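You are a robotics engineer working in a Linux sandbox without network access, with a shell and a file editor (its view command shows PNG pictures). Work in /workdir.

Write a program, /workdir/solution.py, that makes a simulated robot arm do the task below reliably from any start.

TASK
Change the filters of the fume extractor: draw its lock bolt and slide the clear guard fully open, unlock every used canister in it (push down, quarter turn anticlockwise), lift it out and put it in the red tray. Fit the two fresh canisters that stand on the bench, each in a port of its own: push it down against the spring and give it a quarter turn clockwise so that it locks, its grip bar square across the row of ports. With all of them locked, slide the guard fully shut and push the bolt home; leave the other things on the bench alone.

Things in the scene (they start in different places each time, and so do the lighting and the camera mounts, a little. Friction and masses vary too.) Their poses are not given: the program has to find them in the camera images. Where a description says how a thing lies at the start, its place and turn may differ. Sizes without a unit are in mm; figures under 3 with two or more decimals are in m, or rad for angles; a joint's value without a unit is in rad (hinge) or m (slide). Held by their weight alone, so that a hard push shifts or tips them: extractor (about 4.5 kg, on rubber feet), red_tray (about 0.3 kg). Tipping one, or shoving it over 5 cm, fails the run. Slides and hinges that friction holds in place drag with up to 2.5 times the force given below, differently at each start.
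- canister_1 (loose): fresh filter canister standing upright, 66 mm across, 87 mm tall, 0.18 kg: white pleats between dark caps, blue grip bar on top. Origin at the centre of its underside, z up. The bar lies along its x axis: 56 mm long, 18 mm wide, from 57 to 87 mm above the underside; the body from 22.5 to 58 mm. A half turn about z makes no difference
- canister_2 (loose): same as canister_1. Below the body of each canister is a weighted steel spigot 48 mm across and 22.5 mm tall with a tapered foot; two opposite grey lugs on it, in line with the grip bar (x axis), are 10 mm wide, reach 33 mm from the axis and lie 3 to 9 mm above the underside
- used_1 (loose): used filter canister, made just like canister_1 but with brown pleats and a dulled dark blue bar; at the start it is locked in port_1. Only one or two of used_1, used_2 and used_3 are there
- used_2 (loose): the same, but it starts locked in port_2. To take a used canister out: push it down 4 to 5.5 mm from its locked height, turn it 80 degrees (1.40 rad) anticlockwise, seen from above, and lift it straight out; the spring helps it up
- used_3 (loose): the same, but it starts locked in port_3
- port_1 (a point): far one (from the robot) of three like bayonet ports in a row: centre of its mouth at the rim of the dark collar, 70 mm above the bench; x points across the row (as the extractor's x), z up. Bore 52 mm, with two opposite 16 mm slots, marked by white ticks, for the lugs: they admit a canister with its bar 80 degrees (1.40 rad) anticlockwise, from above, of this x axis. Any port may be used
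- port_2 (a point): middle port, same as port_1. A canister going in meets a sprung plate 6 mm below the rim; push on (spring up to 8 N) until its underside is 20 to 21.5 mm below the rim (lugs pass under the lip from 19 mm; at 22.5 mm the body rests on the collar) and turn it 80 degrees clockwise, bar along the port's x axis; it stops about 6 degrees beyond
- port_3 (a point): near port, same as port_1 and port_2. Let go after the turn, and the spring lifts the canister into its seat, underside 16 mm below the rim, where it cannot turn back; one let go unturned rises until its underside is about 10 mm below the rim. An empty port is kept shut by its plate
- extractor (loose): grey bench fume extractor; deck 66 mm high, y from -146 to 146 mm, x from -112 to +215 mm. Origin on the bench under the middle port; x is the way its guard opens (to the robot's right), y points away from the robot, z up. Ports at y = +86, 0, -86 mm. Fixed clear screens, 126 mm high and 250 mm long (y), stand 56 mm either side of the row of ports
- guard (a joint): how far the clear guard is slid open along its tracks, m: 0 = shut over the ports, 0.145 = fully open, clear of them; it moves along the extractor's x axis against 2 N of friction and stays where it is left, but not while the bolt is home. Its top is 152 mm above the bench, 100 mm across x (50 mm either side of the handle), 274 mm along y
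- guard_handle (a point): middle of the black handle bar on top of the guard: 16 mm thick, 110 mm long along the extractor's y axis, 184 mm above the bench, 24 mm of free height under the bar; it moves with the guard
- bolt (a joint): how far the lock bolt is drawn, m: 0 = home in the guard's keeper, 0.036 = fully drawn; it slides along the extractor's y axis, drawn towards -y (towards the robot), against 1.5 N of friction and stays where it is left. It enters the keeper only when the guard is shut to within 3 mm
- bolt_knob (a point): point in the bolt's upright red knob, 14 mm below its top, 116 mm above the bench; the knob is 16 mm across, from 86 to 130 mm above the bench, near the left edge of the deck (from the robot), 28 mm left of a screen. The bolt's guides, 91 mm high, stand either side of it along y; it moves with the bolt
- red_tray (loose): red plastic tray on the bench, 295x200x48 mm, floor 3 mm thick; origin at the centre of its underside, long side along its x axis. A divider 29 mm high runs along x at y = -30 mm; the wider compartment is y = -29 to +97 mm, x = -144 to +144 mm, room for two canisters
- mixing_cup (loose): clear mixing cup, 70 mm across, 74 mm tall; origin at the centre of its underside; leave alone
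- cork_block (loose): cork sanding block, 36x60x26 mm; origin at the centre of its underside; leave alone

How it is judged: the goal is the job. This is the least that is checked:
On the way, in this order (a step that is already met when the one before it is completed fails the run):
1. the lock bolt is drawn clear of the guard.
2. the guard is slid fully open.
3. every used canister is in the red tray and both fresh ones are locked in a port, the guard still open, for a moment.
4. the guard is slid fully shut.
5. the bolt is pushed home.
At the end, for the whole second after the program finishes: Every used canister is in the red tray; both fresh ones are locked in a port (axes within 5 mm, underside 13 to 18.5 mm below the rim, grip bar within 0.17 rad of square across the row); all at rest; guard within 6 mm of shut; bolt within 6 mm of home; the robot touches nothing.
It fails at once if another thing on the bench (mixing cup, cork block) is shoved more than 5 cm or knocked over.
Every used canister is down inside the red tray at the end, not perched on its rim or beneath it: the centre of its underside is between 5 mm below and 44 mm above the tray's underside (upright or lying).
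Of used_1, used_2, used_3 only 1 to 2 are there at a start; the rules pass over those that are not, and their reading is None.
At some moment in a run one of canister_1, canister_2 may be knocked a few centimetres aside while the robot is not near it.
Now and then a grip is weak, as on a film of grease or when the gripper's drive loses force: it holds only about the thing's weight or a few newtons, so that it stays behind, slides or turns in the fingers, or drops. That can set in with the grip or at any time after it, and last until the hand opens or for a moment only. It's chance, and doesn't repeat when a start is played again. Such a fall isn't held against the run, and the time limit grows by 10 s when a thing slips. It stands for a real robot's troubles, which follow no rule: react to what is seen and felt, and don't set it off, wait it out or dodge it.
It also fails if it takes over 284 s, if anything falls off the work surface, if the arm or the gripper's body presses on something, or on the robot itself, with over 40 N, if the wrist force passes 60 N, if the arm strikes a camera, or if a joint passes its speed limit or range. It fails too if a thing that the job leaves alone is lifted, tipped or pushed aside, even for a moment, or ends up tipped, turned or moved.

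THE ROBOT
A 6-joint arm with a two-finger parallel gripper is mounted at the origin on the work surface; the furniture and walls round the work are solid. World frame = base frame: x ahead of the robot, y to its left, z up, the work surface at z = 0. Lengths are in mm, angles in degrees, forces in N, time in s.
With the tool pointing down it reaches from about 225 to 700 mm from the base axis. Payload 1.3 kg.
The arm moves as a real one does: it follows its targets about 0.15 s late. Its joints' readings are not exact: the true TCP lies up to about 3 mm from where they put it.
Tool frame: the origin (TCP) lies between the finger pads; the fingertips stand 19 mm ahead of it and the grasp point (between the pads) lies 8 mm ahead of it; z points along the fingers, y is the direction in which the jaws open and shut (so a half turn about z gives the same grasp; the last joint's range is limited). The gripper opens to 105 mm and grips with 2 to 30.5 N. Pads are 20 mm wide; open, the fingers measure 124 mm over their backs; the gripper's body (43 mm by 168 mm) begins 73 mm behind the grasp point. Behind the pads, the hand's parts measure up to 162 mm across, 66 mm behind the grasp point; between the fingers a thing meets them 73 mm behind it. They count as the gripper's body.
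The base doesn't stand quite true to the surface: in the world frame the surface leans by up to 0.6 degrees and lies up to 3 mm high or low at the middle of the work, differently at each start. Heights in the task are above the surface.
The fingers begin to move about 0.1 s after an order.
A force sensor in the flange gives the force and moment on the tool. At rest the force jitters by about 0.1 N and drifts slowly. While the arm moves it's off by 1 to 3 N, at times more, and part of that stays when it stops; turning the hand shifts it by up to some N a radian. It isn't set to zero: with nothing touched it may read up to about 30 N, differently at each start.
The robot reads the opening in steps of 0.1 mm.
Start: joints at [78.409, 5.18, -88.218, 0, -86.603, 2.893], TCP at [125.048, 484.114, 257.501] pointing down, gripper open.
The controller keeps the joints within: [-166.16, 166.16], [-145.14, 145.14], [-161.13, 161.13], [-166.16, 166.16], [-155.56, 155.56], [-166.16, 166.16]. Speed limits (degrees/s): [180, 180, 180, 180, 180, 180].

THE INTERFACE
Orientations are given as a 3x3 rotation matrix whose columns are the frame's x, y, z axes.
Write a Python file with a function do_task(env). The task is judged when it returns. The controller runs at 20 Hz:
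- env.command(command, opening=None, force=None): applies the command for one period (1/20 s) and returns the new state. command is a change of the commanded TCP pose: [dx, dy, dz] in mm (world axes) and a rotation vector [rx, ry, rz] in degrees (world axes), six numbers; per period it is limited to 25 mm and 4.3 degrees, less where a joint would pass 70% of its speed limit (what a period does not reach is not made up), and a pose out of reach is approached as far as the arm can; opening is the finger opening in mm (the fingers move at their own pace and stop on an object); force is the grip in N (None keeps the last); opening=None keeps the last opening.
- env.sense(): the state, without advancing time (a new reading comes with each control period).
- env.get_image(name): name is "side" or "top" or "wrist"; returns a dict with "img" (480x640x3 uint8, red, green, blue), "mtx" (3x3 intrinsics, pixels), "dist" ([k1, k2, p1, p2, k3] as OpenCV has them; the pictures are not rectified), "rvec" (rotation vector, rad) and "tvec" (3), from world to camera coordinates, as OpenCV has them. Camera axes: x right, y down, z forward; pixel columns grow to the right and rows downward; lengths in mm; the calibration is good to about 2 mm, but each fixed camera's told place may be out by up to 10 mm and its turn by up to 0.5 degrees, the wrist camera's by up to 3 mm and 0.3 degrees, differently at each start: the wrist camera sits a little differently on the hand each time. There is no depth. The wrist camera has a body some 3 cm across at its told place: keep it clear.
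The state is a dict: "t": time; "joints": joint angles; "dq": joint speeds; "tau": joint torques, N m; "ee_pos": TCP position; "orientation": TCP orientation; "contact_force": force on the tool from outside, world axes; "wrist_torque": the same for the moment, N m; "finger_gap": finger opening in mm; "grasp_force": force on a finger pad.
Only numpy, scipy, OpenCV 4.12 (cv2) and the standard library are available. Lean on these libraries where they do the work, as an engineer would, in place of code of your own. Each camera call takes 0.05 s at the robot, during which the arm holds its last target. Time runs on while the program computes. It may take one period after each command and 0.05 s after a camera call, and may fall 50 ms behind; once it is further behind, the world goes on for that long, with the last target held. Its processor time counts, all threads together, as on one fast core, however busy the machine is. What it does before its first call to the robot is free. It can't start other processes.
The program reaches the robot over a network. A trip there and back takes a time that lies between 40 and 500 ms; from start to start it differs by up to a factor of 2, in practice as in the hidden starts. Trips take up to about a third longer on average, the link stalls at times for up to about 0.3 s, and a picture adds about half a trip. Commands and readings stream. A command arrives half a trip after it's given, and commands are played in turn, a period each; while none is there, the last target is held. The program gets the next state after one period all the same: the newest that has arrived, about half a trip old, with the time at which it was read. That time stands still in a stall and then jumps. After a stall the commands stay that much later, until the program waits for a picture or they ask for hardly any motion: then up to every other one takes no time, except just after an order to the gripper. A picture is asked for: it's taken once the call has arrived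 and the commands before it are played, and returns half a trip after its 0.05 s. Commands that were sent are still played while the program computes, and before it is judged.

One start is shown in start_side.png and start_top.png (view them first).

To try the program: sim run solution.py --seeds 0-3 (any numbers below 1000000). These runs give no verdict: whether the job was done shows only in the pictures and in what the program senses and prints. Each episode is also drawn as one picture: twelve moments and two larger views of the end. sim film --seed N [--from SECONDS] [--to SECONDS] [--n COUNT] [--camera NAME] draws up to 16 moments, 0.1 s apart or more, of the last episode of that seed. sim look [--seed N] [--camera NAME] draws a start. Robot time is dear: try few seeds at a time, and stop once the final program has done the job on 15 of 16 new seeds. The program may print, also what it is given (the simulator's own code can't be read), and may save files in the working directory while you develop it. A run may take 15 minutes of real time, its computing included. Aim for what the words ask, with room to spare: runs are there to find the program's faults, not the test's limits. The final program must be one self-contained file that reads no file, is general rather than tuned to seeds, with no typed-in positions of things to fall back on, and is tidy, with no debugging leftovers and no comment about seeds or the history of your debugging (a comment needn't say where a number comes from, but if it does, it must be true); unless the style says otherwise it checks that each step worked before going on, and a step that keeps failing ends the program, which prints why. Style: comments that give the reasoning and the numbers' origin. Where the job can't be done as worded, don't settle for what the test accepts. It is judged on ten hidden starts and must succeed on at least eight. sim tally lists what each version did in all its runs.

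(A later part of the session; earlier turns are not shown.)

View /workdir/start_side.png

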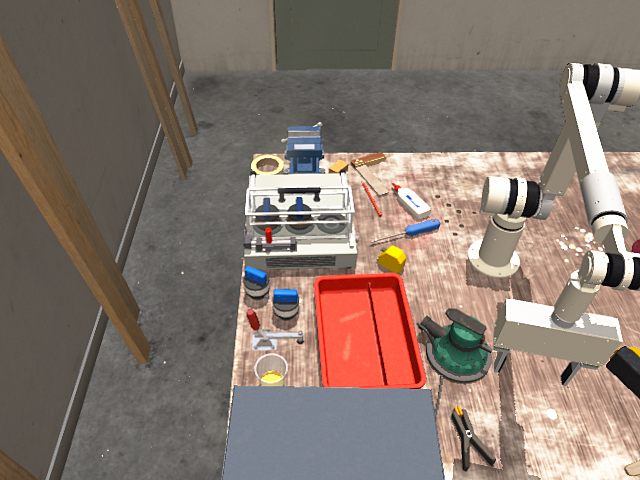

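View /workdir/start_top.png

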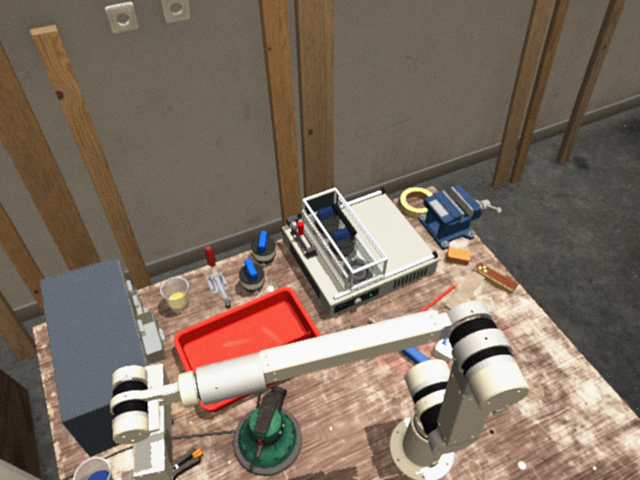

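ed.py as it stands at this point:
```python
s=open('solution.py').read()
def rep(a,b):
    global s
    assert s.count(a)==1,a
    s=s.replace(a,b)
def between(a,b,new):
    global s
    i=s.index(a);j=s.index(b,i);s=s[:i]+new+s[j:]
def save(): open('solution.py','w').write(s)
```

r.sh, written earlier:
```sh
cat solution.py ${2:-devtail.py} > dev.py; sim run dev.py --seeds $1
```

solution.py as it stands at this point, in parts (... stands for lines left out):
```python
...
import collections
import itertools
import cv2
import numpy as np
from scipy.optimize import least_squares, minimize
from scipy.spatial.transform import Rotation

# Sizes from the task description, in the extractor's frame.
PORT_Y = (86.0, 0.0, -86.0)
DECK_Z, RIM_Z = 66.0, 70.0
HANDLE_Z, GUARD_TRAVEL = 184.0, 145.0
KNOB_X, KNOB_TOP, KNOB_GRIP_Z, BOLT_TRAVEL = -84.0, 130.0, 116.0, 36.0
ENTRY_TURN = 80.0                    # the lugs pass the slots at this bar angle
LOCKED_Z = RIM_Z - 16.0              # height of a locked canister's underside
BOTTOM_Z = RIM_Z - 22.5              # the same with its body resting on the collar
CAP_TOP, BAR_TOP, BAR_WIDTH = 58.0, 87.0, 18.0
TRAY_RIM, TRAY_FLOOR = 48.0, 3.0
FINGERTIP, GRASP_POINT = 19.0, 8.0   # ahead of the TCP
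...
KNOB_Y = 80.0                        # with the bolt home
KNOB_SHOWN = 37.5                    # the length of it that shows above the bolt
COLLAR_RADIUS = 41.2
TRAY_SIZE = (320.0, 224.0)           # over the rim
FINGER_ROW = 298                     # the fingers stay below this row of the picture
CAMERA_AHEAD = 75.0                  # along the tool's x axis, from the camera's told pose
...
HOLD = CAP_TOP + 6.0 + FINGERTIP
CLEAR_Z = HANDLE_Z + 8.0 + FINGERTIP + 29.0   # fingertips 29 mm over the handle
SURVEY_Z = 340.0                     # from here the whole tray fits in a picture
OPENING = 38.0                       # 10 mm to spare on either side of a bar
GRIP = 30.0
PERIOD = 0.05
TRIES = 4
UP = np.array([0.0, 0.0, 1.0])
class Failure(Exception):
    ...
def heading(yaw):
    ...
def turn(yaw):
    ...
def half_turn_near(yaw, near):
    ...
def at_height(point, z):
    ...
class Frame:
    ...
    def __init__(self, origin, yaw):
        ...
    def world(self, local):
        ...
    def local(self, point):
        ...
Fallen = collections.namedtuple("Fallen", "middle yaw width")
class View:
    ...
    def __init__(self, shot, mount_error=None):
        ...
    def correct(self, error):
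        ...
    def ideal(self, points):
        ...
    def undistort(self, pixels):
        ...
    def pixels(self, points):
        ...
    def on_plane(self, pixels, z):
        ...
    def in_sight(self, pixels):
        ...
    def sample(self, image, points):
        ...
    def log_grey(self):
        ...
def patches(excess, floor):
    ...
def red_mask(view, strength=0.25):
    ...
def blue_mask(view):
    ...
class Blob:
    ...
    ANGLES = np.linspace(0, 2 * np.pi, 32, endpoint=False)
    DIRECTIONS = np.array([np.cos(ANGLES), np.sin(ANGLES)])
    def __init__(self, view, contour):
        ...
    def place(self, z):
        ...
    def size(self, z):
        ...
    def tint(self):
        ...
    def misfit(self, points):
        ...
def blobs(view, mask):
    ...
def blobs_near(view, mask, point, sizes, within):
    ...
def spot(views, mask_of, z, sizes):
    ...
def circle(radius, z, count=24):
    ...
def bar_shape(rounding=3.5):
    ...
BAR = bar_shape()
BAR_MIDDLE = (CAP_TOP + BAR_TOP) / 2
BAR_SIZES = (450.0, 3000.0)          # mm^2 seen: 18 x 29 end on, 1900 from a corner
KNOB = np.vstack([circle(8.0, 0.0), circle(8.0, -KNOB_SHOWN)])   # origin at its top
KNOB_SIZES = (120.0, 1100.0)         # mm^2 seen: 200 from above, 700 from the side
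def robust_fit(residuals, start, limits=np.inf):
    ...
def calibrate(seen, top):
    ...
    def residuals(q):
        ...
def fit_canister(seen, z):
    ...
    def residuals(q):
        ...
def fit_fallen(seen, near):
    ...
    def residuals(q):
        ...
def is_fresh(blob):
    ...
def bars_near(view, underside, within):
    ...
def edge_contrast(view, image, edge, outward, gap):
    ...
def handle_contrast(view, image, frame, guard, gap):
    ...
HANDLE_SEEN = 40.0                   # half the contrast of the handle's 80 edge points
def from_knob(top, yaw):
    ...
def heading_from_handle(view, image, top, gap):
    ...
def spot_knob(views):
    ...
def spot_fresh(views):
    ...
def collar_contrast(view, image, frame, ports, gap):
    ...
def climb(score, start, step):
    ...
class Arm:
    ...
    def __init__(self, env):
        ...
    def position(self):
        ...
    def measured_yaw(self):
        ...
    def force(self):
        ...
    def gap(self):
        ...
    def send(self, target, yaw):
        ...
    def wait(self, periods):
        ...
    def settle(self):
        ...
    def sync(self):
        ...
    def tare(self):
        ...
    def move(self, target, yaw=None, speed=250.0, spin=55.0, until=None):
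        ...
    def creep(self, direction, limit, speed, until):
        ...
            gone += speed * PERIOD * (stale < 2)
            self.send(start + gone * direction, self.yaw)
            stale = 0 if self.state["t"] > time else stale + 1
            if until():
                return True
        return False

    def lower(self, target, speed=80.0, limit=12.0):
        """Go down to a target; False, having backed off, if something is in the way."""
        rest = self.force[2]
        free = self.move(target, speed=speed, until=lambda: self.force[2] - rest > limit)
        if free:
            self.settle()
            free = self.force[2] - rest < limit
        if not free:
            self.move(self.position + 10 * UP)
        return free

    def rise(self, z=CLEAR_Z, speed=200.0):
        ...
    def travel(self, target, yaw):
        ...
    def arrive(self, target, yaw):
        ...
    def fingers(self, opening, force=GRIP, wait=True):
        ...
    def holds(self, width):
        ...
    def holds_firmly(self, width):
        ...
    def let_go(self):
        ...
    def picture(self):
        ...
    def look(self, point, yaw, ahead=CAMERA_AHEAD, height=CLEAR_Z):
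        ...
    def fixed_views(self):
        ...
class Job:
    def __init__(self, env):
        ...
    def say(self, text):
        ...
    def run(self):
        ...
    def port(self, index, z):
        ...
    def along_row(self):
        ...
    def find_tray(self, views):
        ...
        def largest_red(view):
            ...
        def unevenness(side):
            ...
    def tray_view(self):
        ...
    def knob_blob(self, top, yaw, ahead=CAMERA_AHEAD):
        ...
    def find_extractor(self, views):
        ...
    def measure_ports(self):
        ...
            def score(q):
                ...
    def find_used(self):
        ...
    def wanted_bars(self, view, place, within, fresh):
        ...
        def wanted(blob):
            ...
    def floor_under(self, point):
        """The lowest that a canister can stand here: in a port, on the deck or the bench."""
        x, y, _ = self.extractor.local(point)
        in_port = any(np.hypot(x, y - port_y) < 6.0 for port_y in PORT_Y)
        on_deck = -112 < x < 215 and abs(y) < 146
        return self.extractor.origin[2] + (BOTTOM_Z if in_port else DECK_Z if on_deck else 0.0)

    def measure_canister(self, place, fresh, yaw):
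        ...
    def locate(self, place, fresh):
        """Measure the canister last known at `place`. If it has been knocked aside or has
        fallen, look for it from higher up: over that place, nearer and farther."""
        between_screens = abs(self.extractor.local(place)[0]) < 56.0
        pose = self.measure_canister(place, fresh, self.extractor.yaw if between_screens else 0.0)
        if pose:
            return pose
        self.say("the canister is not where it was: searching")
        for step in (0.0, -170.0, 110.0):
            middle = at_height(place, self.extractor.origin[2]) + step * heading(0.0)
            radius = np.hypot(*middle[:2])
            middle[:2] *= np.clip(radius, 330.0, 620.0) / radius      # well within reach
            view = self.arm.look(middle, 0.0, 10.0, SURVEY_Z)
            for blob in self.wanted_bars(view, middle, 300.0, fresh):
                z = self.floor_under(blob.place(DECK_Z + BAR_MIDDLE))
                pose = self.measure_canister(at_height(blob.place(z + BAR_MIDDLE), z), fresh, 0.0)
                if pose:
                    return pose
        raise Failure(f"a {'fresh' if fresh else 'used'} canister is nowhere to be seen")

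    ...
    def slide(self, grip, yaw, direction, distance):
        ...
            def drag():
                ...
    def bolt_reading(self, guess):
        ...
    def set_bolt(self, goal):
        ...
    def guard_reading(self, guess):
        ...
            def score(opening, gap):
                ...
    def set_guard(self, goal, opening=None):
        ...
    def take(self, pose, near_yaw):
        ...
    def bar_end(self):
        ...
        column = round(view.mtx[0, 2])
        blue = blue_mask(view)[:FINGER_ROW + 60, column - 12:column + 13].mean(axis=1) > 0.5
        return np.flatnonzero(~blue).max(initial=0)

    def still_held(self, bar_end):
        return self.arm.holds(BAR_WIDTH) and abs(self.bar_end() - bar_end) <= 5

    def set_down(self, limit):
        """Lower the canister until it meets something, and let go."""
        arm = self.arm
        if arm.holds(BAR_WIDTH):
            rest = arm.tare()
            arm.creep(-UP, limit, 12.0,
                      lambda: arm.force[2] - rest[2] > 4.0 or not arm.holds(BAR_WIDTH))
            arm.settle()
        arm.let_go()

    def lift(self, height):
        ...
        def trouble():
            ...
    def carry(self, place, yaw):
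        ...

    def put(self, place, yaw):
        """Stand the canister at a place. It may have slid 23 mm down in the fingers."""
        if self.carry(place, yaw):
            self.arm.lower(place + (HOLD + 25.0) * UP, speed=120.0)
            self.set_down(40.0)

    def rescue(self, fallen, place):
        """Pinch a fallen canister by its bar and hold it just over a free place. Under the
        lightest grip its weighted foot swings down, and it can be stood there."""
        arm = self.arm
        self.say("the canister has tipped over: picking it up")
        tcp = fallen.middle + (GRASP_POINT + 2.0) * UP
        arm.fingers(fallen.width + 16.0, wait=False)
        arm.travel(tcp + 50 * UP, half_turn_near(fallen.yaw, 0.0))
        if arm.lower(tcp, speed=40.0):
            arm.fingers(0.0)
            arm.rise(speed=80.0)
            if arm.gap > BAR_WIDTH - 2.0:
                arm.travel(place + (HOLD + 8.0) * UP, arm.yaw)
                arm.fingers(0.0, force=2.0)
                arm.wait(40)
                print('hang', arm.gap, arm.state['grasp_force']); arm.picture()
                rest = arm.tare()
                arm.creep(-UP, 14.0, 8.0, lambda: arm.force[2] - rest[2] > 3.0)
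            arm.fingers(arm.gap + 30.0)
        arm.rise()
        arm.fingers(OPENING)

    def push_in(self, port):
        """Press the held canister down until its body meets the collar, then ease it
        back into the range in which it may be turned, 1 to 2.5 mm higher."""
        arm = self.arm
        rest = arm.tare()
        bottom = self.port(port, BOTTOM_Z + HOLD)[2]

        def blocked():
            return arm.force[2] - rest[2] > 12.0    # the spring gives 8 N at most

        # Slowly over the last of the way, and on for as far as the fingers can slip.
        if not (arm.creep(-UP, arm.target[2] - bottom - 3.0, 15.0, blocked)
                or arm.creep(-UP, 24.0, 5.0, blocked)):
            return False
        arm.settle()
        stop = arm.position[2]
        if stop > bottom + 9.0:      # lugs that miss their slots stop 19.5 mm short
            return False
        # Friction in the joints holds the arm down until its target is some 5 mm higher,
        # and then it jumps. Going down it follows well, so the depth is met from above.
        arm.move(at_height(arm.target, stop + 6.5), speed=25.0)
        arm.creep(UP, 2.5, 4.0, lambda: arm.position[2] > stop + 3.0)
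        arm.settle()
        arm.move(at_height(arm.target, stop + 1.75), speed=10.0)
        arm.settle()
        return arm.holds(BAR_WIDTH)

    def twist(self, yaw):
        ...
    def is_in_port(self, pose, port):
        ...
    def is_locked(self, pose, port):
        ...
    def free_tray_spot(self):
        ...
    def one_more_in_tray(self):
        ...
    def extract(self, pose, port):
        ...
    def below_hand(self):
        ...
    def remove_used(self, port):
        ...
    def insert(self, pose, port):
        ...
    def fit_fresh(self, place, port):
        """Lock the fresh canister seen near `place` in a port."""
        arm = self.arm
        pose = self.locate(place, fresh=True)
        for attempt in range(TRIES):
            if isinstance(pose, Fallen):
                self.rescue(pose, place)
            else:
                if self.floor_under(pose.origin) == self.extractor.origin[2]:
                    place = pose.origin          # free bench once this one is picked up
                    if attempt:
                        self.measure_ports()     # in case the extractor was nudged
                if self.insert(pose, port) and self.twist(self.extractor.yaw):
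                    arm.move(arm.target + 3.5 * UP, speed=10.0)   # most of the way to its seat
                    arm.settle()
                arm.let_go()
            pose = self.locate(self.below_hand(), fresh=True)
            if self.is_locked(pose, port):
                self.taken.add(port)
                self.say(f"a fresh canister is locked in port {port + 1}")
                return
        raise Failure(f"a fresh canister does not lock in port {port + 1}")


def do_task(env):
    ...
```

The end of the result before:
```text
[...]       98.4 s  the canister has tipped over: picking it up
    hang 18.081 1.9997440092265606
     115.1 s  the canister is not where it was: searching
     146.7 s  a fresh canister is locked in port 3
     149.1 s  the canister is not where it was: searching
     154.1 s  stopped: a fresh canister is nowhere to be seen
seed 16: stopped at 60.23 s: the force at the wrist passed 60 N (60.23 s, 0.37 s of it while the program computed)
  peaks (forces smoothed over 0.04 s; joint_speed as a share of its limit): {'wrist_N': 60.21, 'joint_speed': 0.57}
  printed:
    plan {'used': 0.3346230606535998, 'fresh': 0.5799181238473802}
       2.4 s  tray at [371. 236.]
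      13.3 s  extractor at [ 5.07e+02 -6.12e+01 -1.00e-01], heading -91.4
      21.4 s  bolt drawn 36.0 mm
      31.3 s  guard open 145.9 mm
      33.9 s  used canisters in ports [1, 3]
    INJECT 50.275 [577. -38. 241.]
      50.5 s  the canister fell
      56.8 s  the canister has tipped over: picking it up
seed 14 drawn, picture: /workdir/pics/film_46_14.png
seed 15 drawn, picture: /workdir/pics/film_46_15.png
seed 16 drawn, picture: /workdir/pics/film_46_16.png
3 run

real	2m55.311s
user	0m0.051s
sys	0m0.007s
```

```bash
cd /workdir; sim film --seed 15 --from 101 --to 112 --n 12 --camera wrist; sim film --seed 15 --from 101 --to 112 --n 12 --camera side;  sim film --seed 16 --from 57 --to 60.2 --n 8 --camera wrist
```

```text
picture: /workdir/pics/part_0_15.png
picture: /workdir/pics/part_1_15.png
picture: /workdir/pics/part_2_16.png
```

View /workdir/pics/part_0_15.png

View /workdir/pics/part_2_16.png

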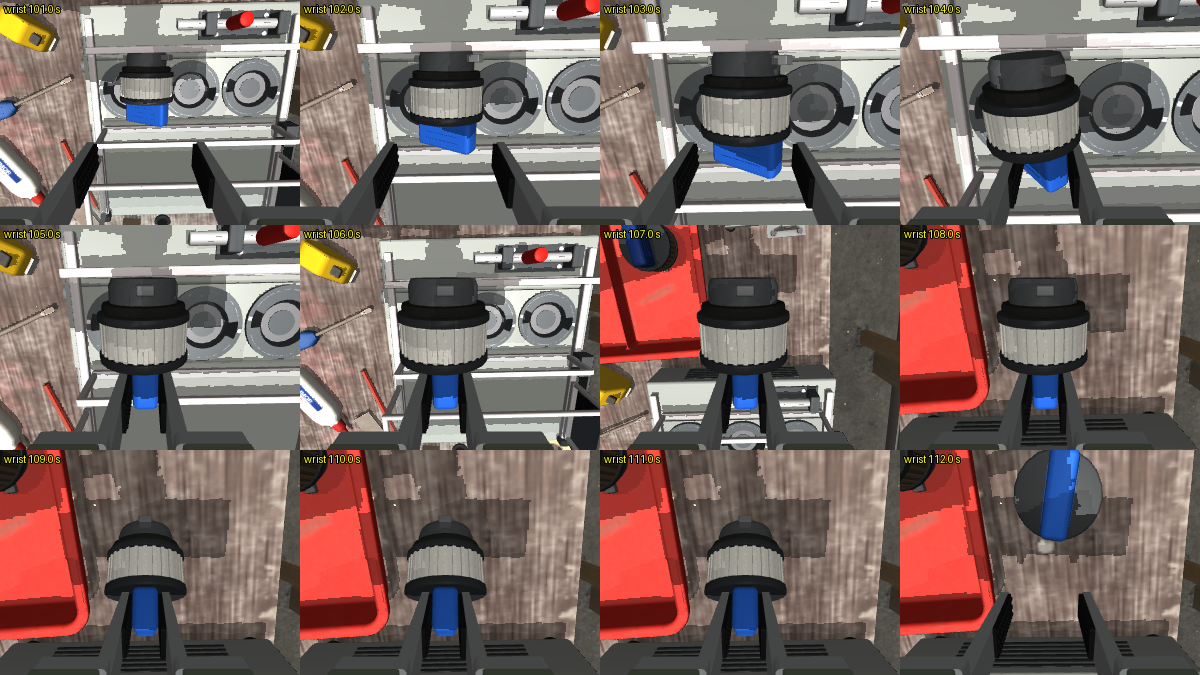

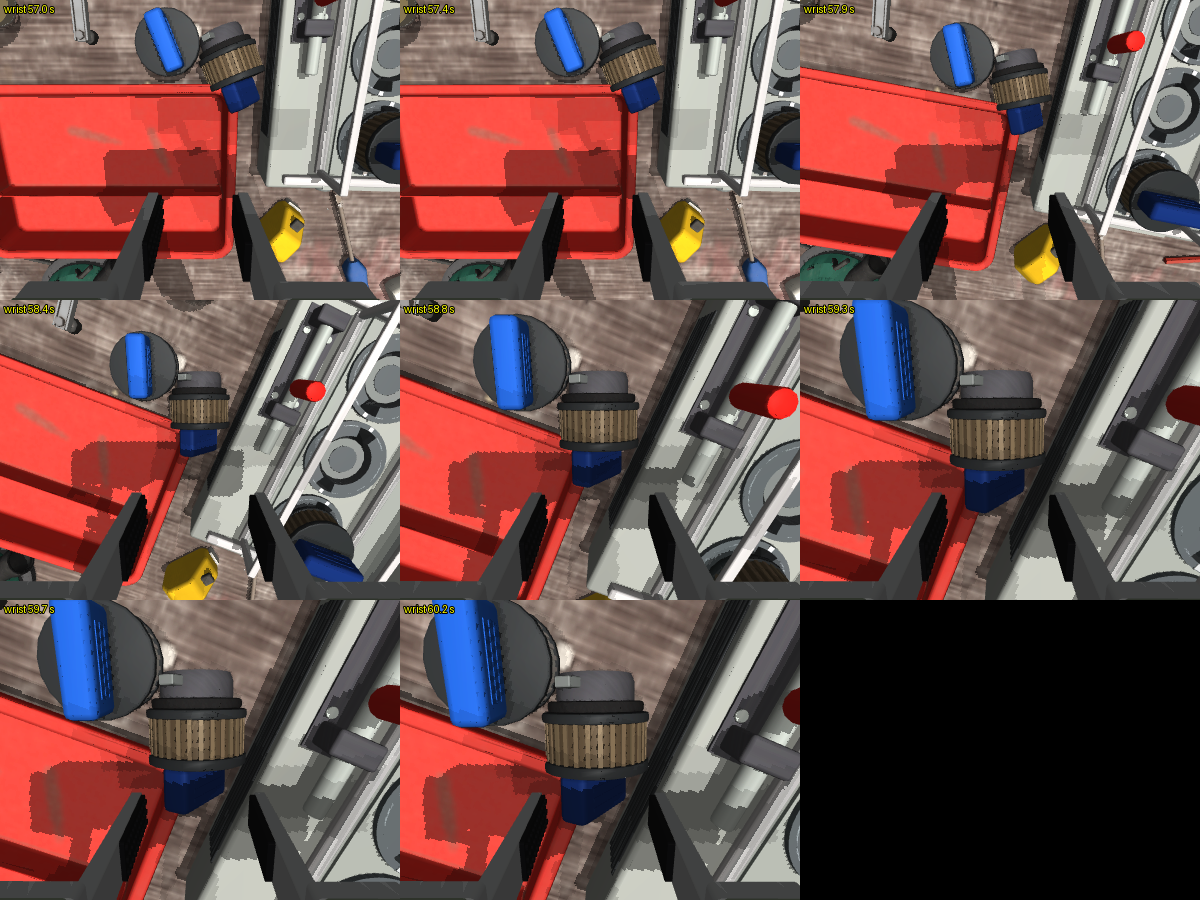

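```bash
cd /workdir; sim film --seed 15 --from 112 --to 155 --n 16 --camera wrist; python3 - <<'E'
import cv2,numpy as np
cv2.imwrite('d/v.png',np.vstack([cv2.imread(f'pics/film_46_{s}.png')[675:] for s in (14,15)]))
E
```

View /workdir/d/v.png

View /workdir/pics/part_3_15.png

```text
picture: /workdir/pics/part_3_15.png
```

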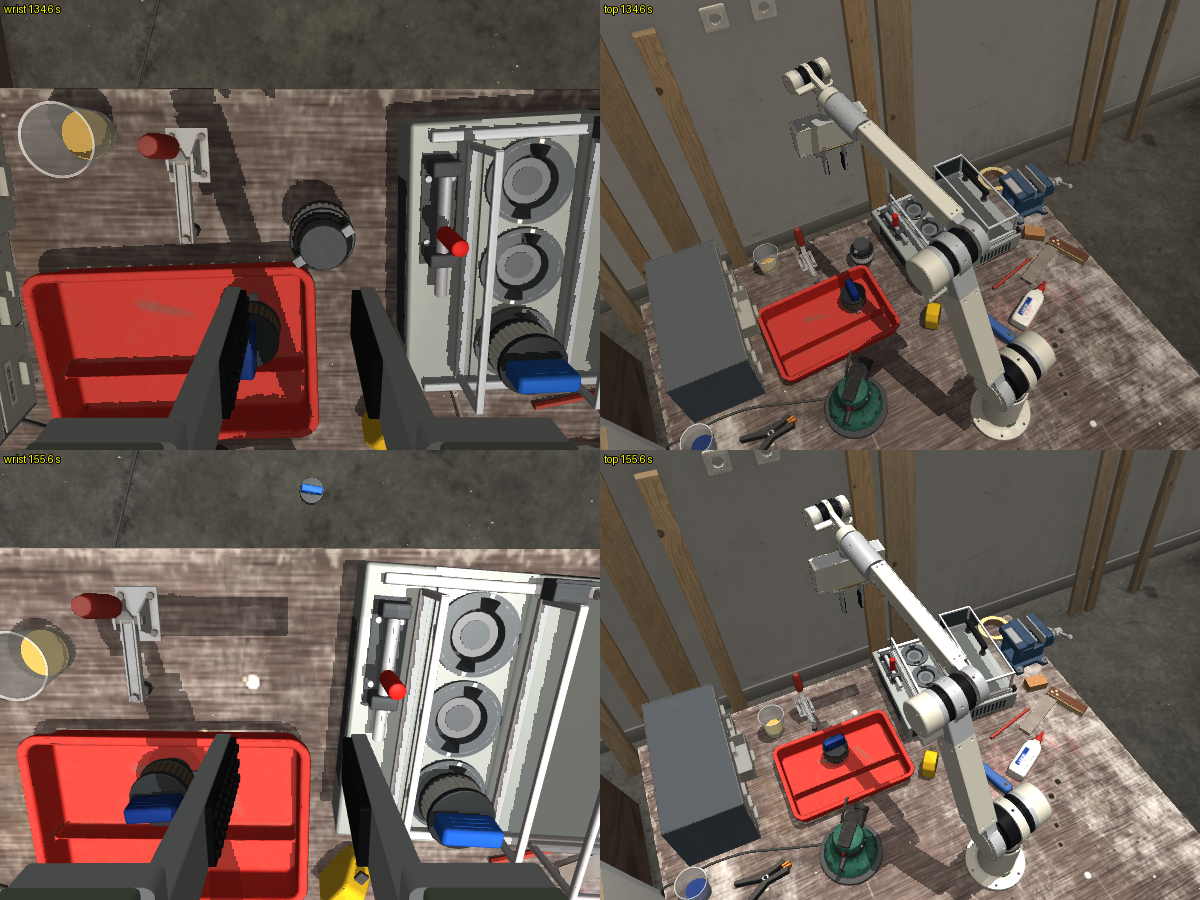

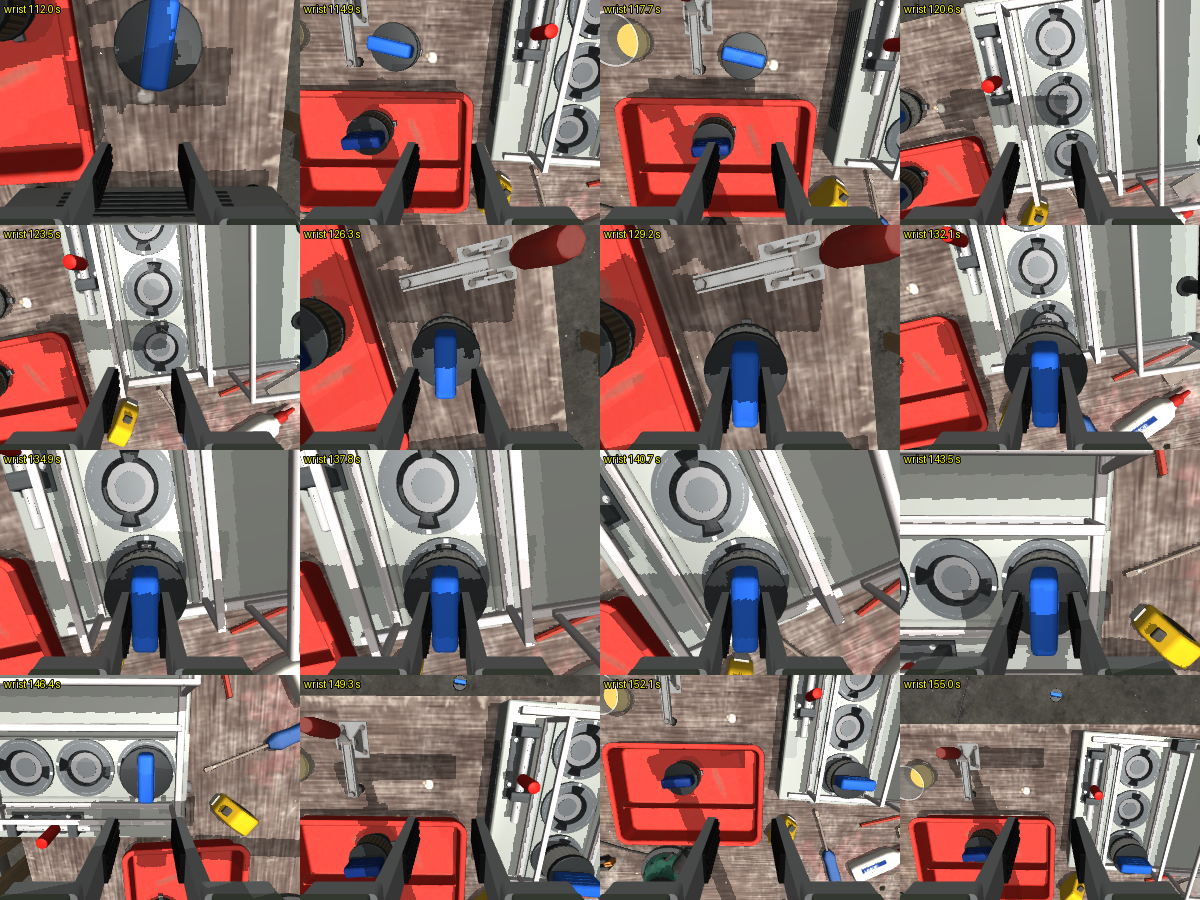

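```bash
cd /workdir; sim film --seed 15 --from 75 --to 90 --n 16 --camera top;sim film --seed 15 --from 75 --to 90 --n 16 --camera side
```

View /workdir/pics/part_5_15.png

```text
picture: /workdir/pics/part_4_15.png
picture: /workdir/pics/part_5_15.png
```

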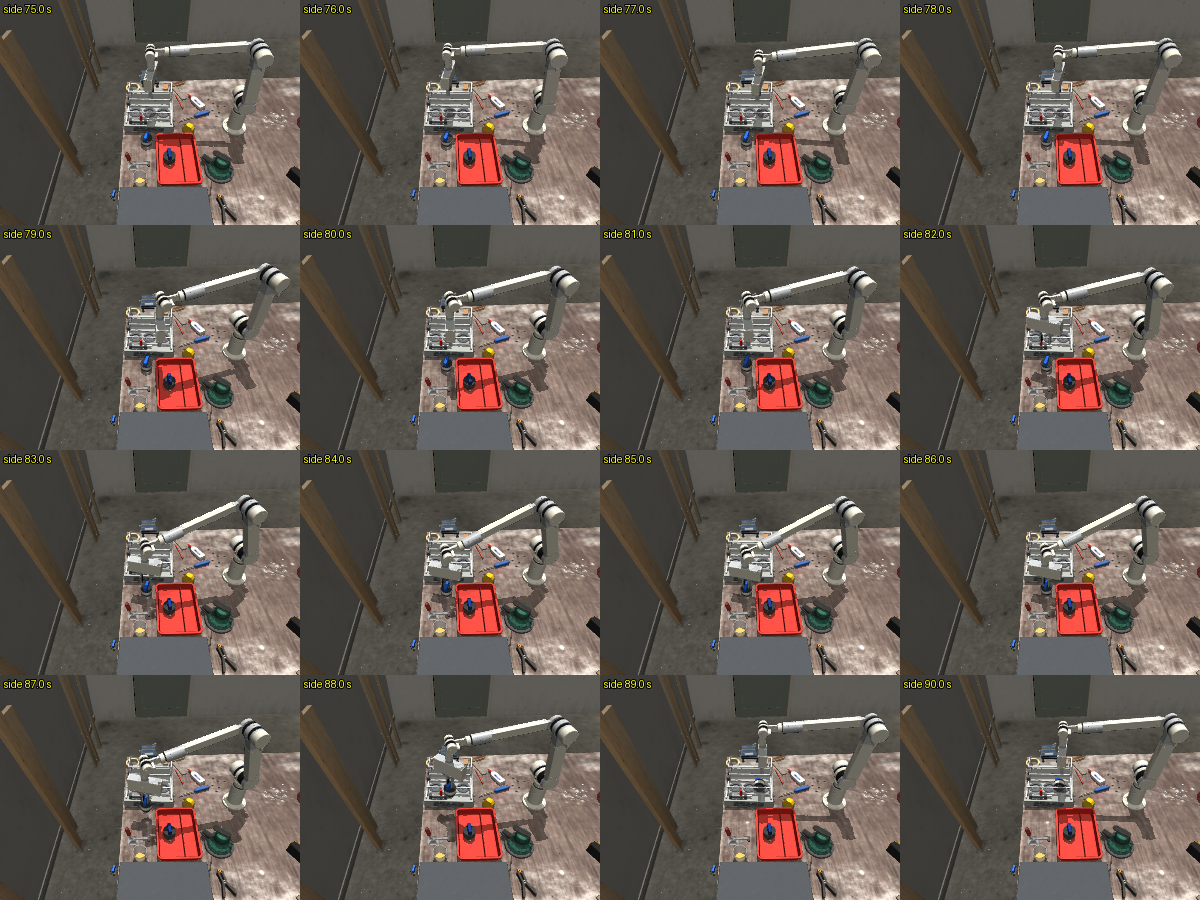

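```bash
cd /workdir; sim film --seed 15 --from 0 --to 75 --n 16 --camera side
```

View /workdir/pics/part_6_15.png

```text
picture: /workdir/pics/part_6_15.png
```

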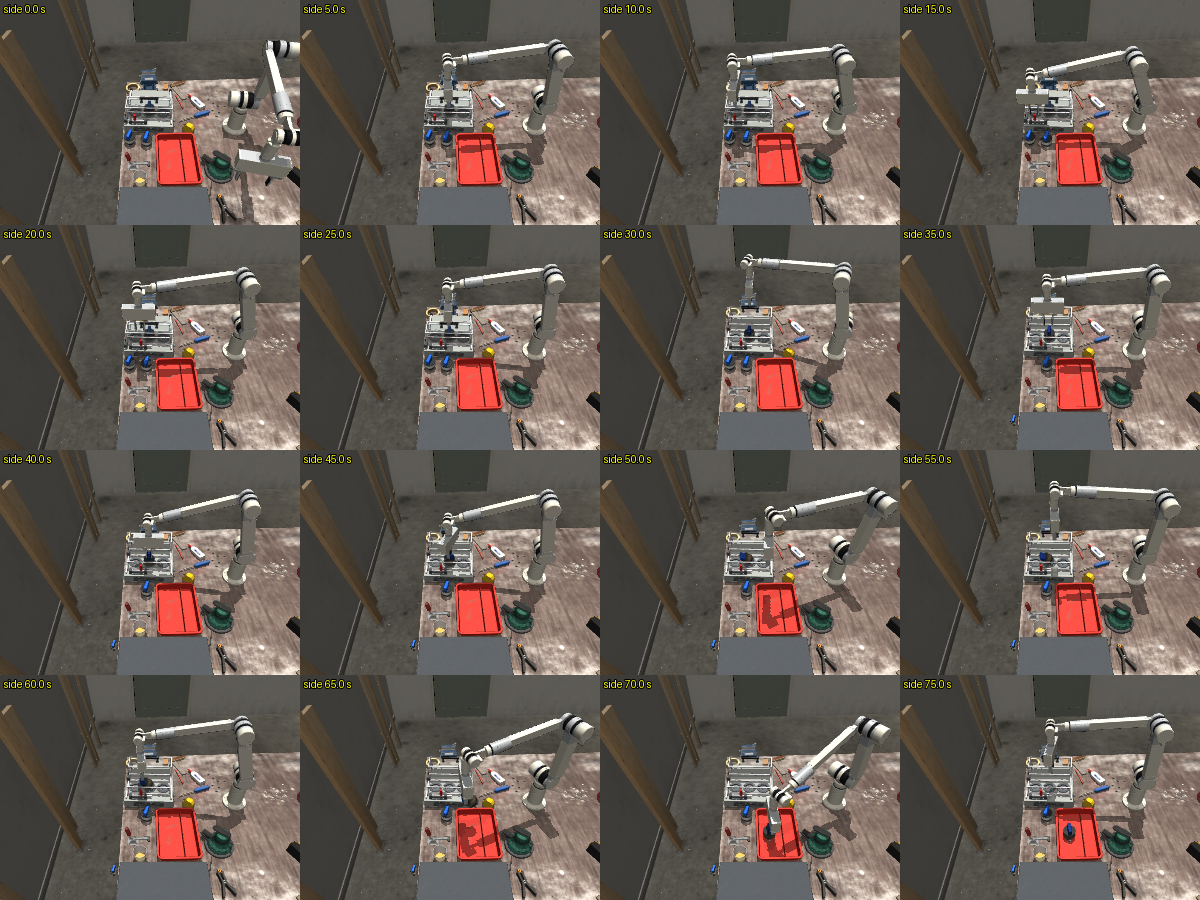

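```bash
cd /workdir; sim film --seed 15 --from 30 --to 35 --n 16 --camera top
```

View /workdir/pics/part_7_15.png

```text
picture: /workdir/pics/part_7_15.png
```

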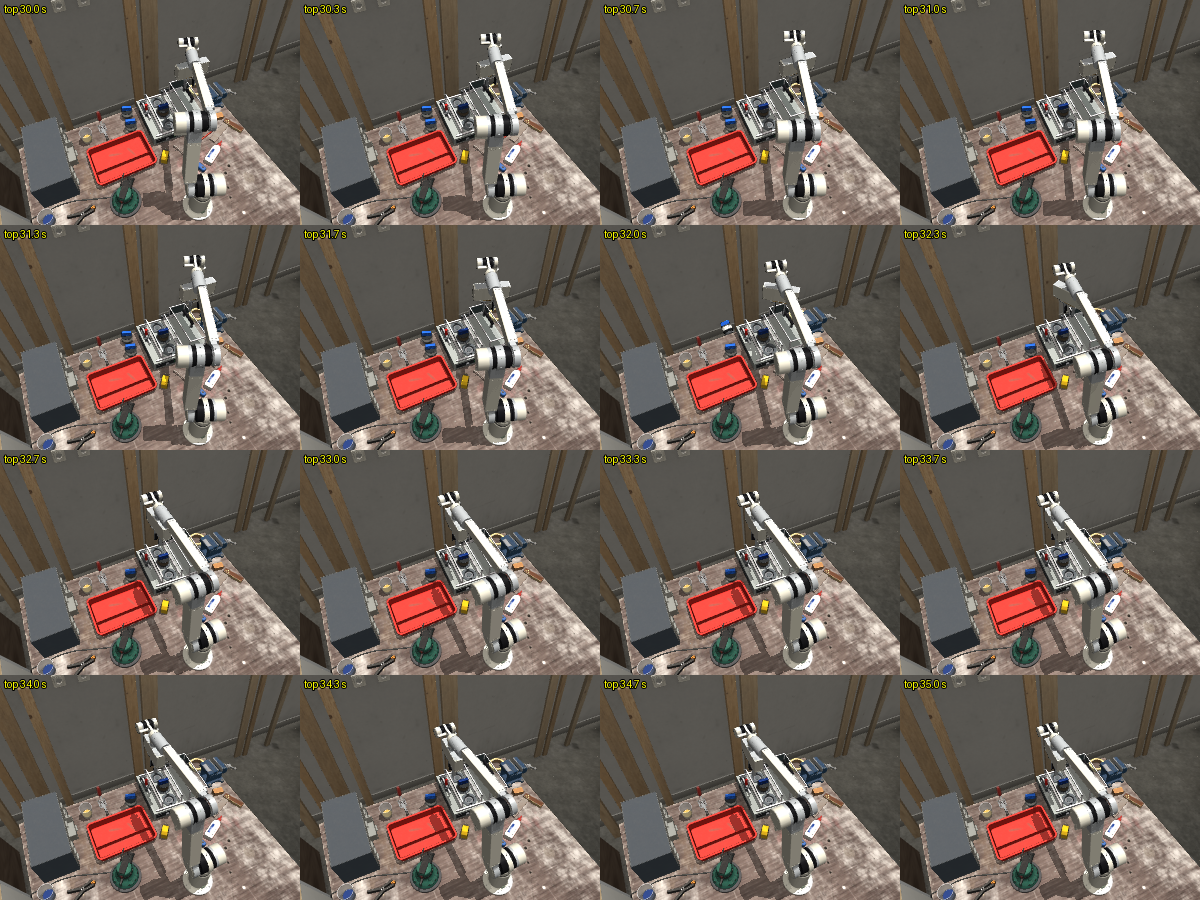

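```bash
cd /workdir; python3 - <<'E'
from ed import *
between("    def lower(","    def rise(",'''    def lower(self, target, speed=80.0):
        """Go down to a target. False, having backed off, if something is in the way or
        the fingers lose what they hold."""
        rest, gap = self.force[2], self.gap

        def trouble():
            return self.force[2] - rest > 10.0 or gap - self.gap > 3.0

        if self.move(target, speed=speed, until=trouble):
            self.settle()
            if not trouble():
                return True
        self.send(self.target + min(self.position[2] - self.target[2], 24.0) * UP, self.yaw)
        self.move(self.target + 8.0 * UP)
        return False

    def touch_down(self, limit):
        """Go down slowly until something is felt, the fingers lose what they hold, or
        after `limit` mm."""
        rest, gap = self.tare()[2], self.gap
        self.creep(-UP, limit, 12.0, lambda: self.force[2] - rest > 4.0 or gap - self.gap > 3.0)
        self.settle()

''')
between("    def set_down(","    def lift(",'''    def set_down(self, limit):
        if self.arm.holds(BAR_WIDTH):
            self.arm.touch_down(limit)
        self.arm.let_go()

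''')
between("    def rescue(","    def push_in(",'''    def rescue(self, fallen, place):
        """Pinch a fallen canister by its bar and hold it just over a free place. Under the
        lightest grip its weighted foot swings halfway down, and let go it rights itself,
        some 50 mm to one side; the hand is turned so that this is not towards the edge."""
        arm = self.arm
        self.say("the canister has tipped over: picking it up")
        arm.fingers(fallen.width + 16.0, wait=False)
        # It may lie against anything, so the fingers feel their way past the bar.
        arm.travel(fallen.middle + (GRASP_POINT + 52.0) * UP, half_turn_near(fallen.yaw, 0.0))
        arm.touch_down(50.0)
        arm.move(arm.position + 1.0 * UP)
        arm.fingers(0.0)
        arm.rise(speed=80.0)
        if arm.gap > BAR_WIDTH - 2.0:
            arm.travel(place + (HOLD + 14.0) * UP, half_turn_near(self.extractor.yaw, arm.yaw))
            arm.fingers(0.0, force=2.0)
            arm.wait(30)
            arm.touch_down(35.0)
            arm.fingers(arm.gap + 30.0)
            arm.rise()
        arm.fingers(OPENING)

''')
rep('''                self.rescue(pose, place)
''','''                # Where it stood, but with 100 mm to swing in beside the deck.
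                along = self.extractor.local(place)[1]
                self.rescue(pose, self.extractor.world([DECK_X[0] - 100.0, along, 0.0]))
''')
rep("on_deck = -112 < x < 215 and abs(y) < 146","on_deck = DECK_X[0] < x < DECK_X[1] and abs(y) < DECK_Y")
rep("DECK_Z, RIM_Z = 66.0, 70.0","DECK_X, DECK_Y, DECK_Z = (-112.0, 215.0), 146.0, 66.0\nRIM_Z, SCREEN_X = 70.0, 56.0")
rep("[0]) < 56.0","[0]) < SCREEN_X")
save()
E
time sh r.sh 16-19 injtail.py
```

```text
seed 16: ran (94.61 s, 1.4 s of it while the program computed)
  peaks (forces smoothed over 0.04 s; joint_speed as a share of its limit): {'wrist_N': 19.63, 'joint_speed': 0.57}
  printed:
    plan {'used': 0.3346230606535998, 'fresh': 0.5799181238473802}
       2.4 s  tray at [371. 236.]
      13.3 s  extractor at [ 5.07e+02 -6.12e+01 -1.00e-01], heading -91.4
      21.4 s  bolt drawn 36.0 mm
      31.3 s  guard open 145.9 mm
      33.9 s  used canisters in ports [1, 3]
    INJECT 50.275 [577. -38. 241.]
      50.5 s  the canister fell
      56.8 s  the canister has tipped over: picking it up
      70.0 s  the canister has tipped over: picking it up
      83.5 s  the canister has tipped over: picking it up
      93.1 s  stopped: the used canister from port 1 does not get to the tray
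seed 17: stopped at 109.73 s: the force at the wrist passed 60 N (109.73 s, 0.47 s of it while the program computed)
  peaks (forces smoothed over 0.04 s; joint_speed as a share of its limit): {'wrist_N': 60.01, 'joint_speed': 0.6}
  printed:
    plan {'used': 0.5731968293361298, 'fresh': 0.8133299431038808}
       2.2 s  tray at [386. 277.]
      12.9 s  extractor at [ 5.108e+02 -9.470e+01  1.000e-01], heading -91.1
      20.8 s  bolt drawn 36.0 mm
      30.6 s  guard open 146.4 mm
      33.2 s  used canisters in ports [2, 3]
    INJECT 49.7417 [473.  55. 241.]
      49.9 s  the canister fell
      51.6 s  the canister from port 2 is in the tray
      76.9 s  the canister from port 3 is in the tray
      87.2 s  poor grip
    INJECT 91.35 [472. -25. 242.]
      91.5 s  the canister fell
      96.9 s  the canister has tipped over: picking it up
seed 18: ran (178.4 s)
  peaks (forces smoothed over 0.04 s; joint_speed as a share of its limit): {'wrist_N': 17.02, 'joint_speed': 0.57}
  printed:
    plan {'used': 0.7566203381614968, 'fresh': 0.4653815853408344}
       2.3 s  tray at [390. 276.]
      13.0 s  extractor at [517.8 -53.3   0. ], heading -93.5
      20.8 s  bolt drawn 36.0 mm
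      30.6 s  guard open 145.6 mm
      33.2 s  used canisters in ports [1, 2]
    INJECT 49.975 [485. 161. 241.]
      50.2 s  the canister fell
      52.2 s  the canister from port 1 is in the tray
      78.9 s  the canister from port 2 is in the tray
      84.8 s  the canister is not where it was: searching
    INJECT 95.7083 [509.  91. 242.]
      96.0 s  the canister fell
      98.1 s  the canister is not where it was: searching
     128.3 s  a fresh canister is locked in port 3
     157.4 s  a fresh canister is locked in port 2
     168.1 s  guard open 0.2 mm
     176.9 s  bolt drawn 0.5 mm
     176.9 s  done
seed 19: ran (208.99 s, 0.41 s of it while the program computed)
  peaks (forces smoothed over 0.04 s; joint_speed as a share of its limit): {'wrist_N': 18.22, 'joint_speed': 0.57}
  printed:
    plan {'used': 0.7524570745781911, 'fresh': 0.49346484579523386}
       2.4 s  tray at [379. 286.]
      13.2 s  extractor at [505.8 -52.1  -4.8], heading -93.8
      21.1 s  bolt drawn 36.0 mm
      31.1 s  guard open 146.1 mm
      33.7 s  used canisters in ports [1, 3]
    INJECT 51.8417 [468. 176. 241.]
      52.1 s  the canister fell
      54.0 s  the canister from port 1 is in the tray
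      69.5 s  the grip gave way in the port
      90.6 s  the canister from port 3 is in the tray
    INJECT 104.1 [514. 123. 241.]
     104.3 s  the canister fell
     107.5 s  the canister is not where it was: searching
     114.3 s  the canister has tipped over: picking it up
     162.5 s  a fresh canister is locked in port 3
     188.1 s  a fresh canister is locked in port 2
     198.5 s  guard open 0.7 mm
     207.5 s  bolt drawn 0.7 mm
     207.5 s  done
seed 16 drawn, picture: /workdir/pics/film_50_16.png
seed 17 drawn, picture: /workdir/pics/film_50_17.png
seed 18 drawn, picture: /workdir/pics/film_50_18.png
seed 19 drawn, picture: /workdir/pics/film_50_19.png
4 run

real	4m24.462s
user	0m0.040s
sys	0m0.009s
```

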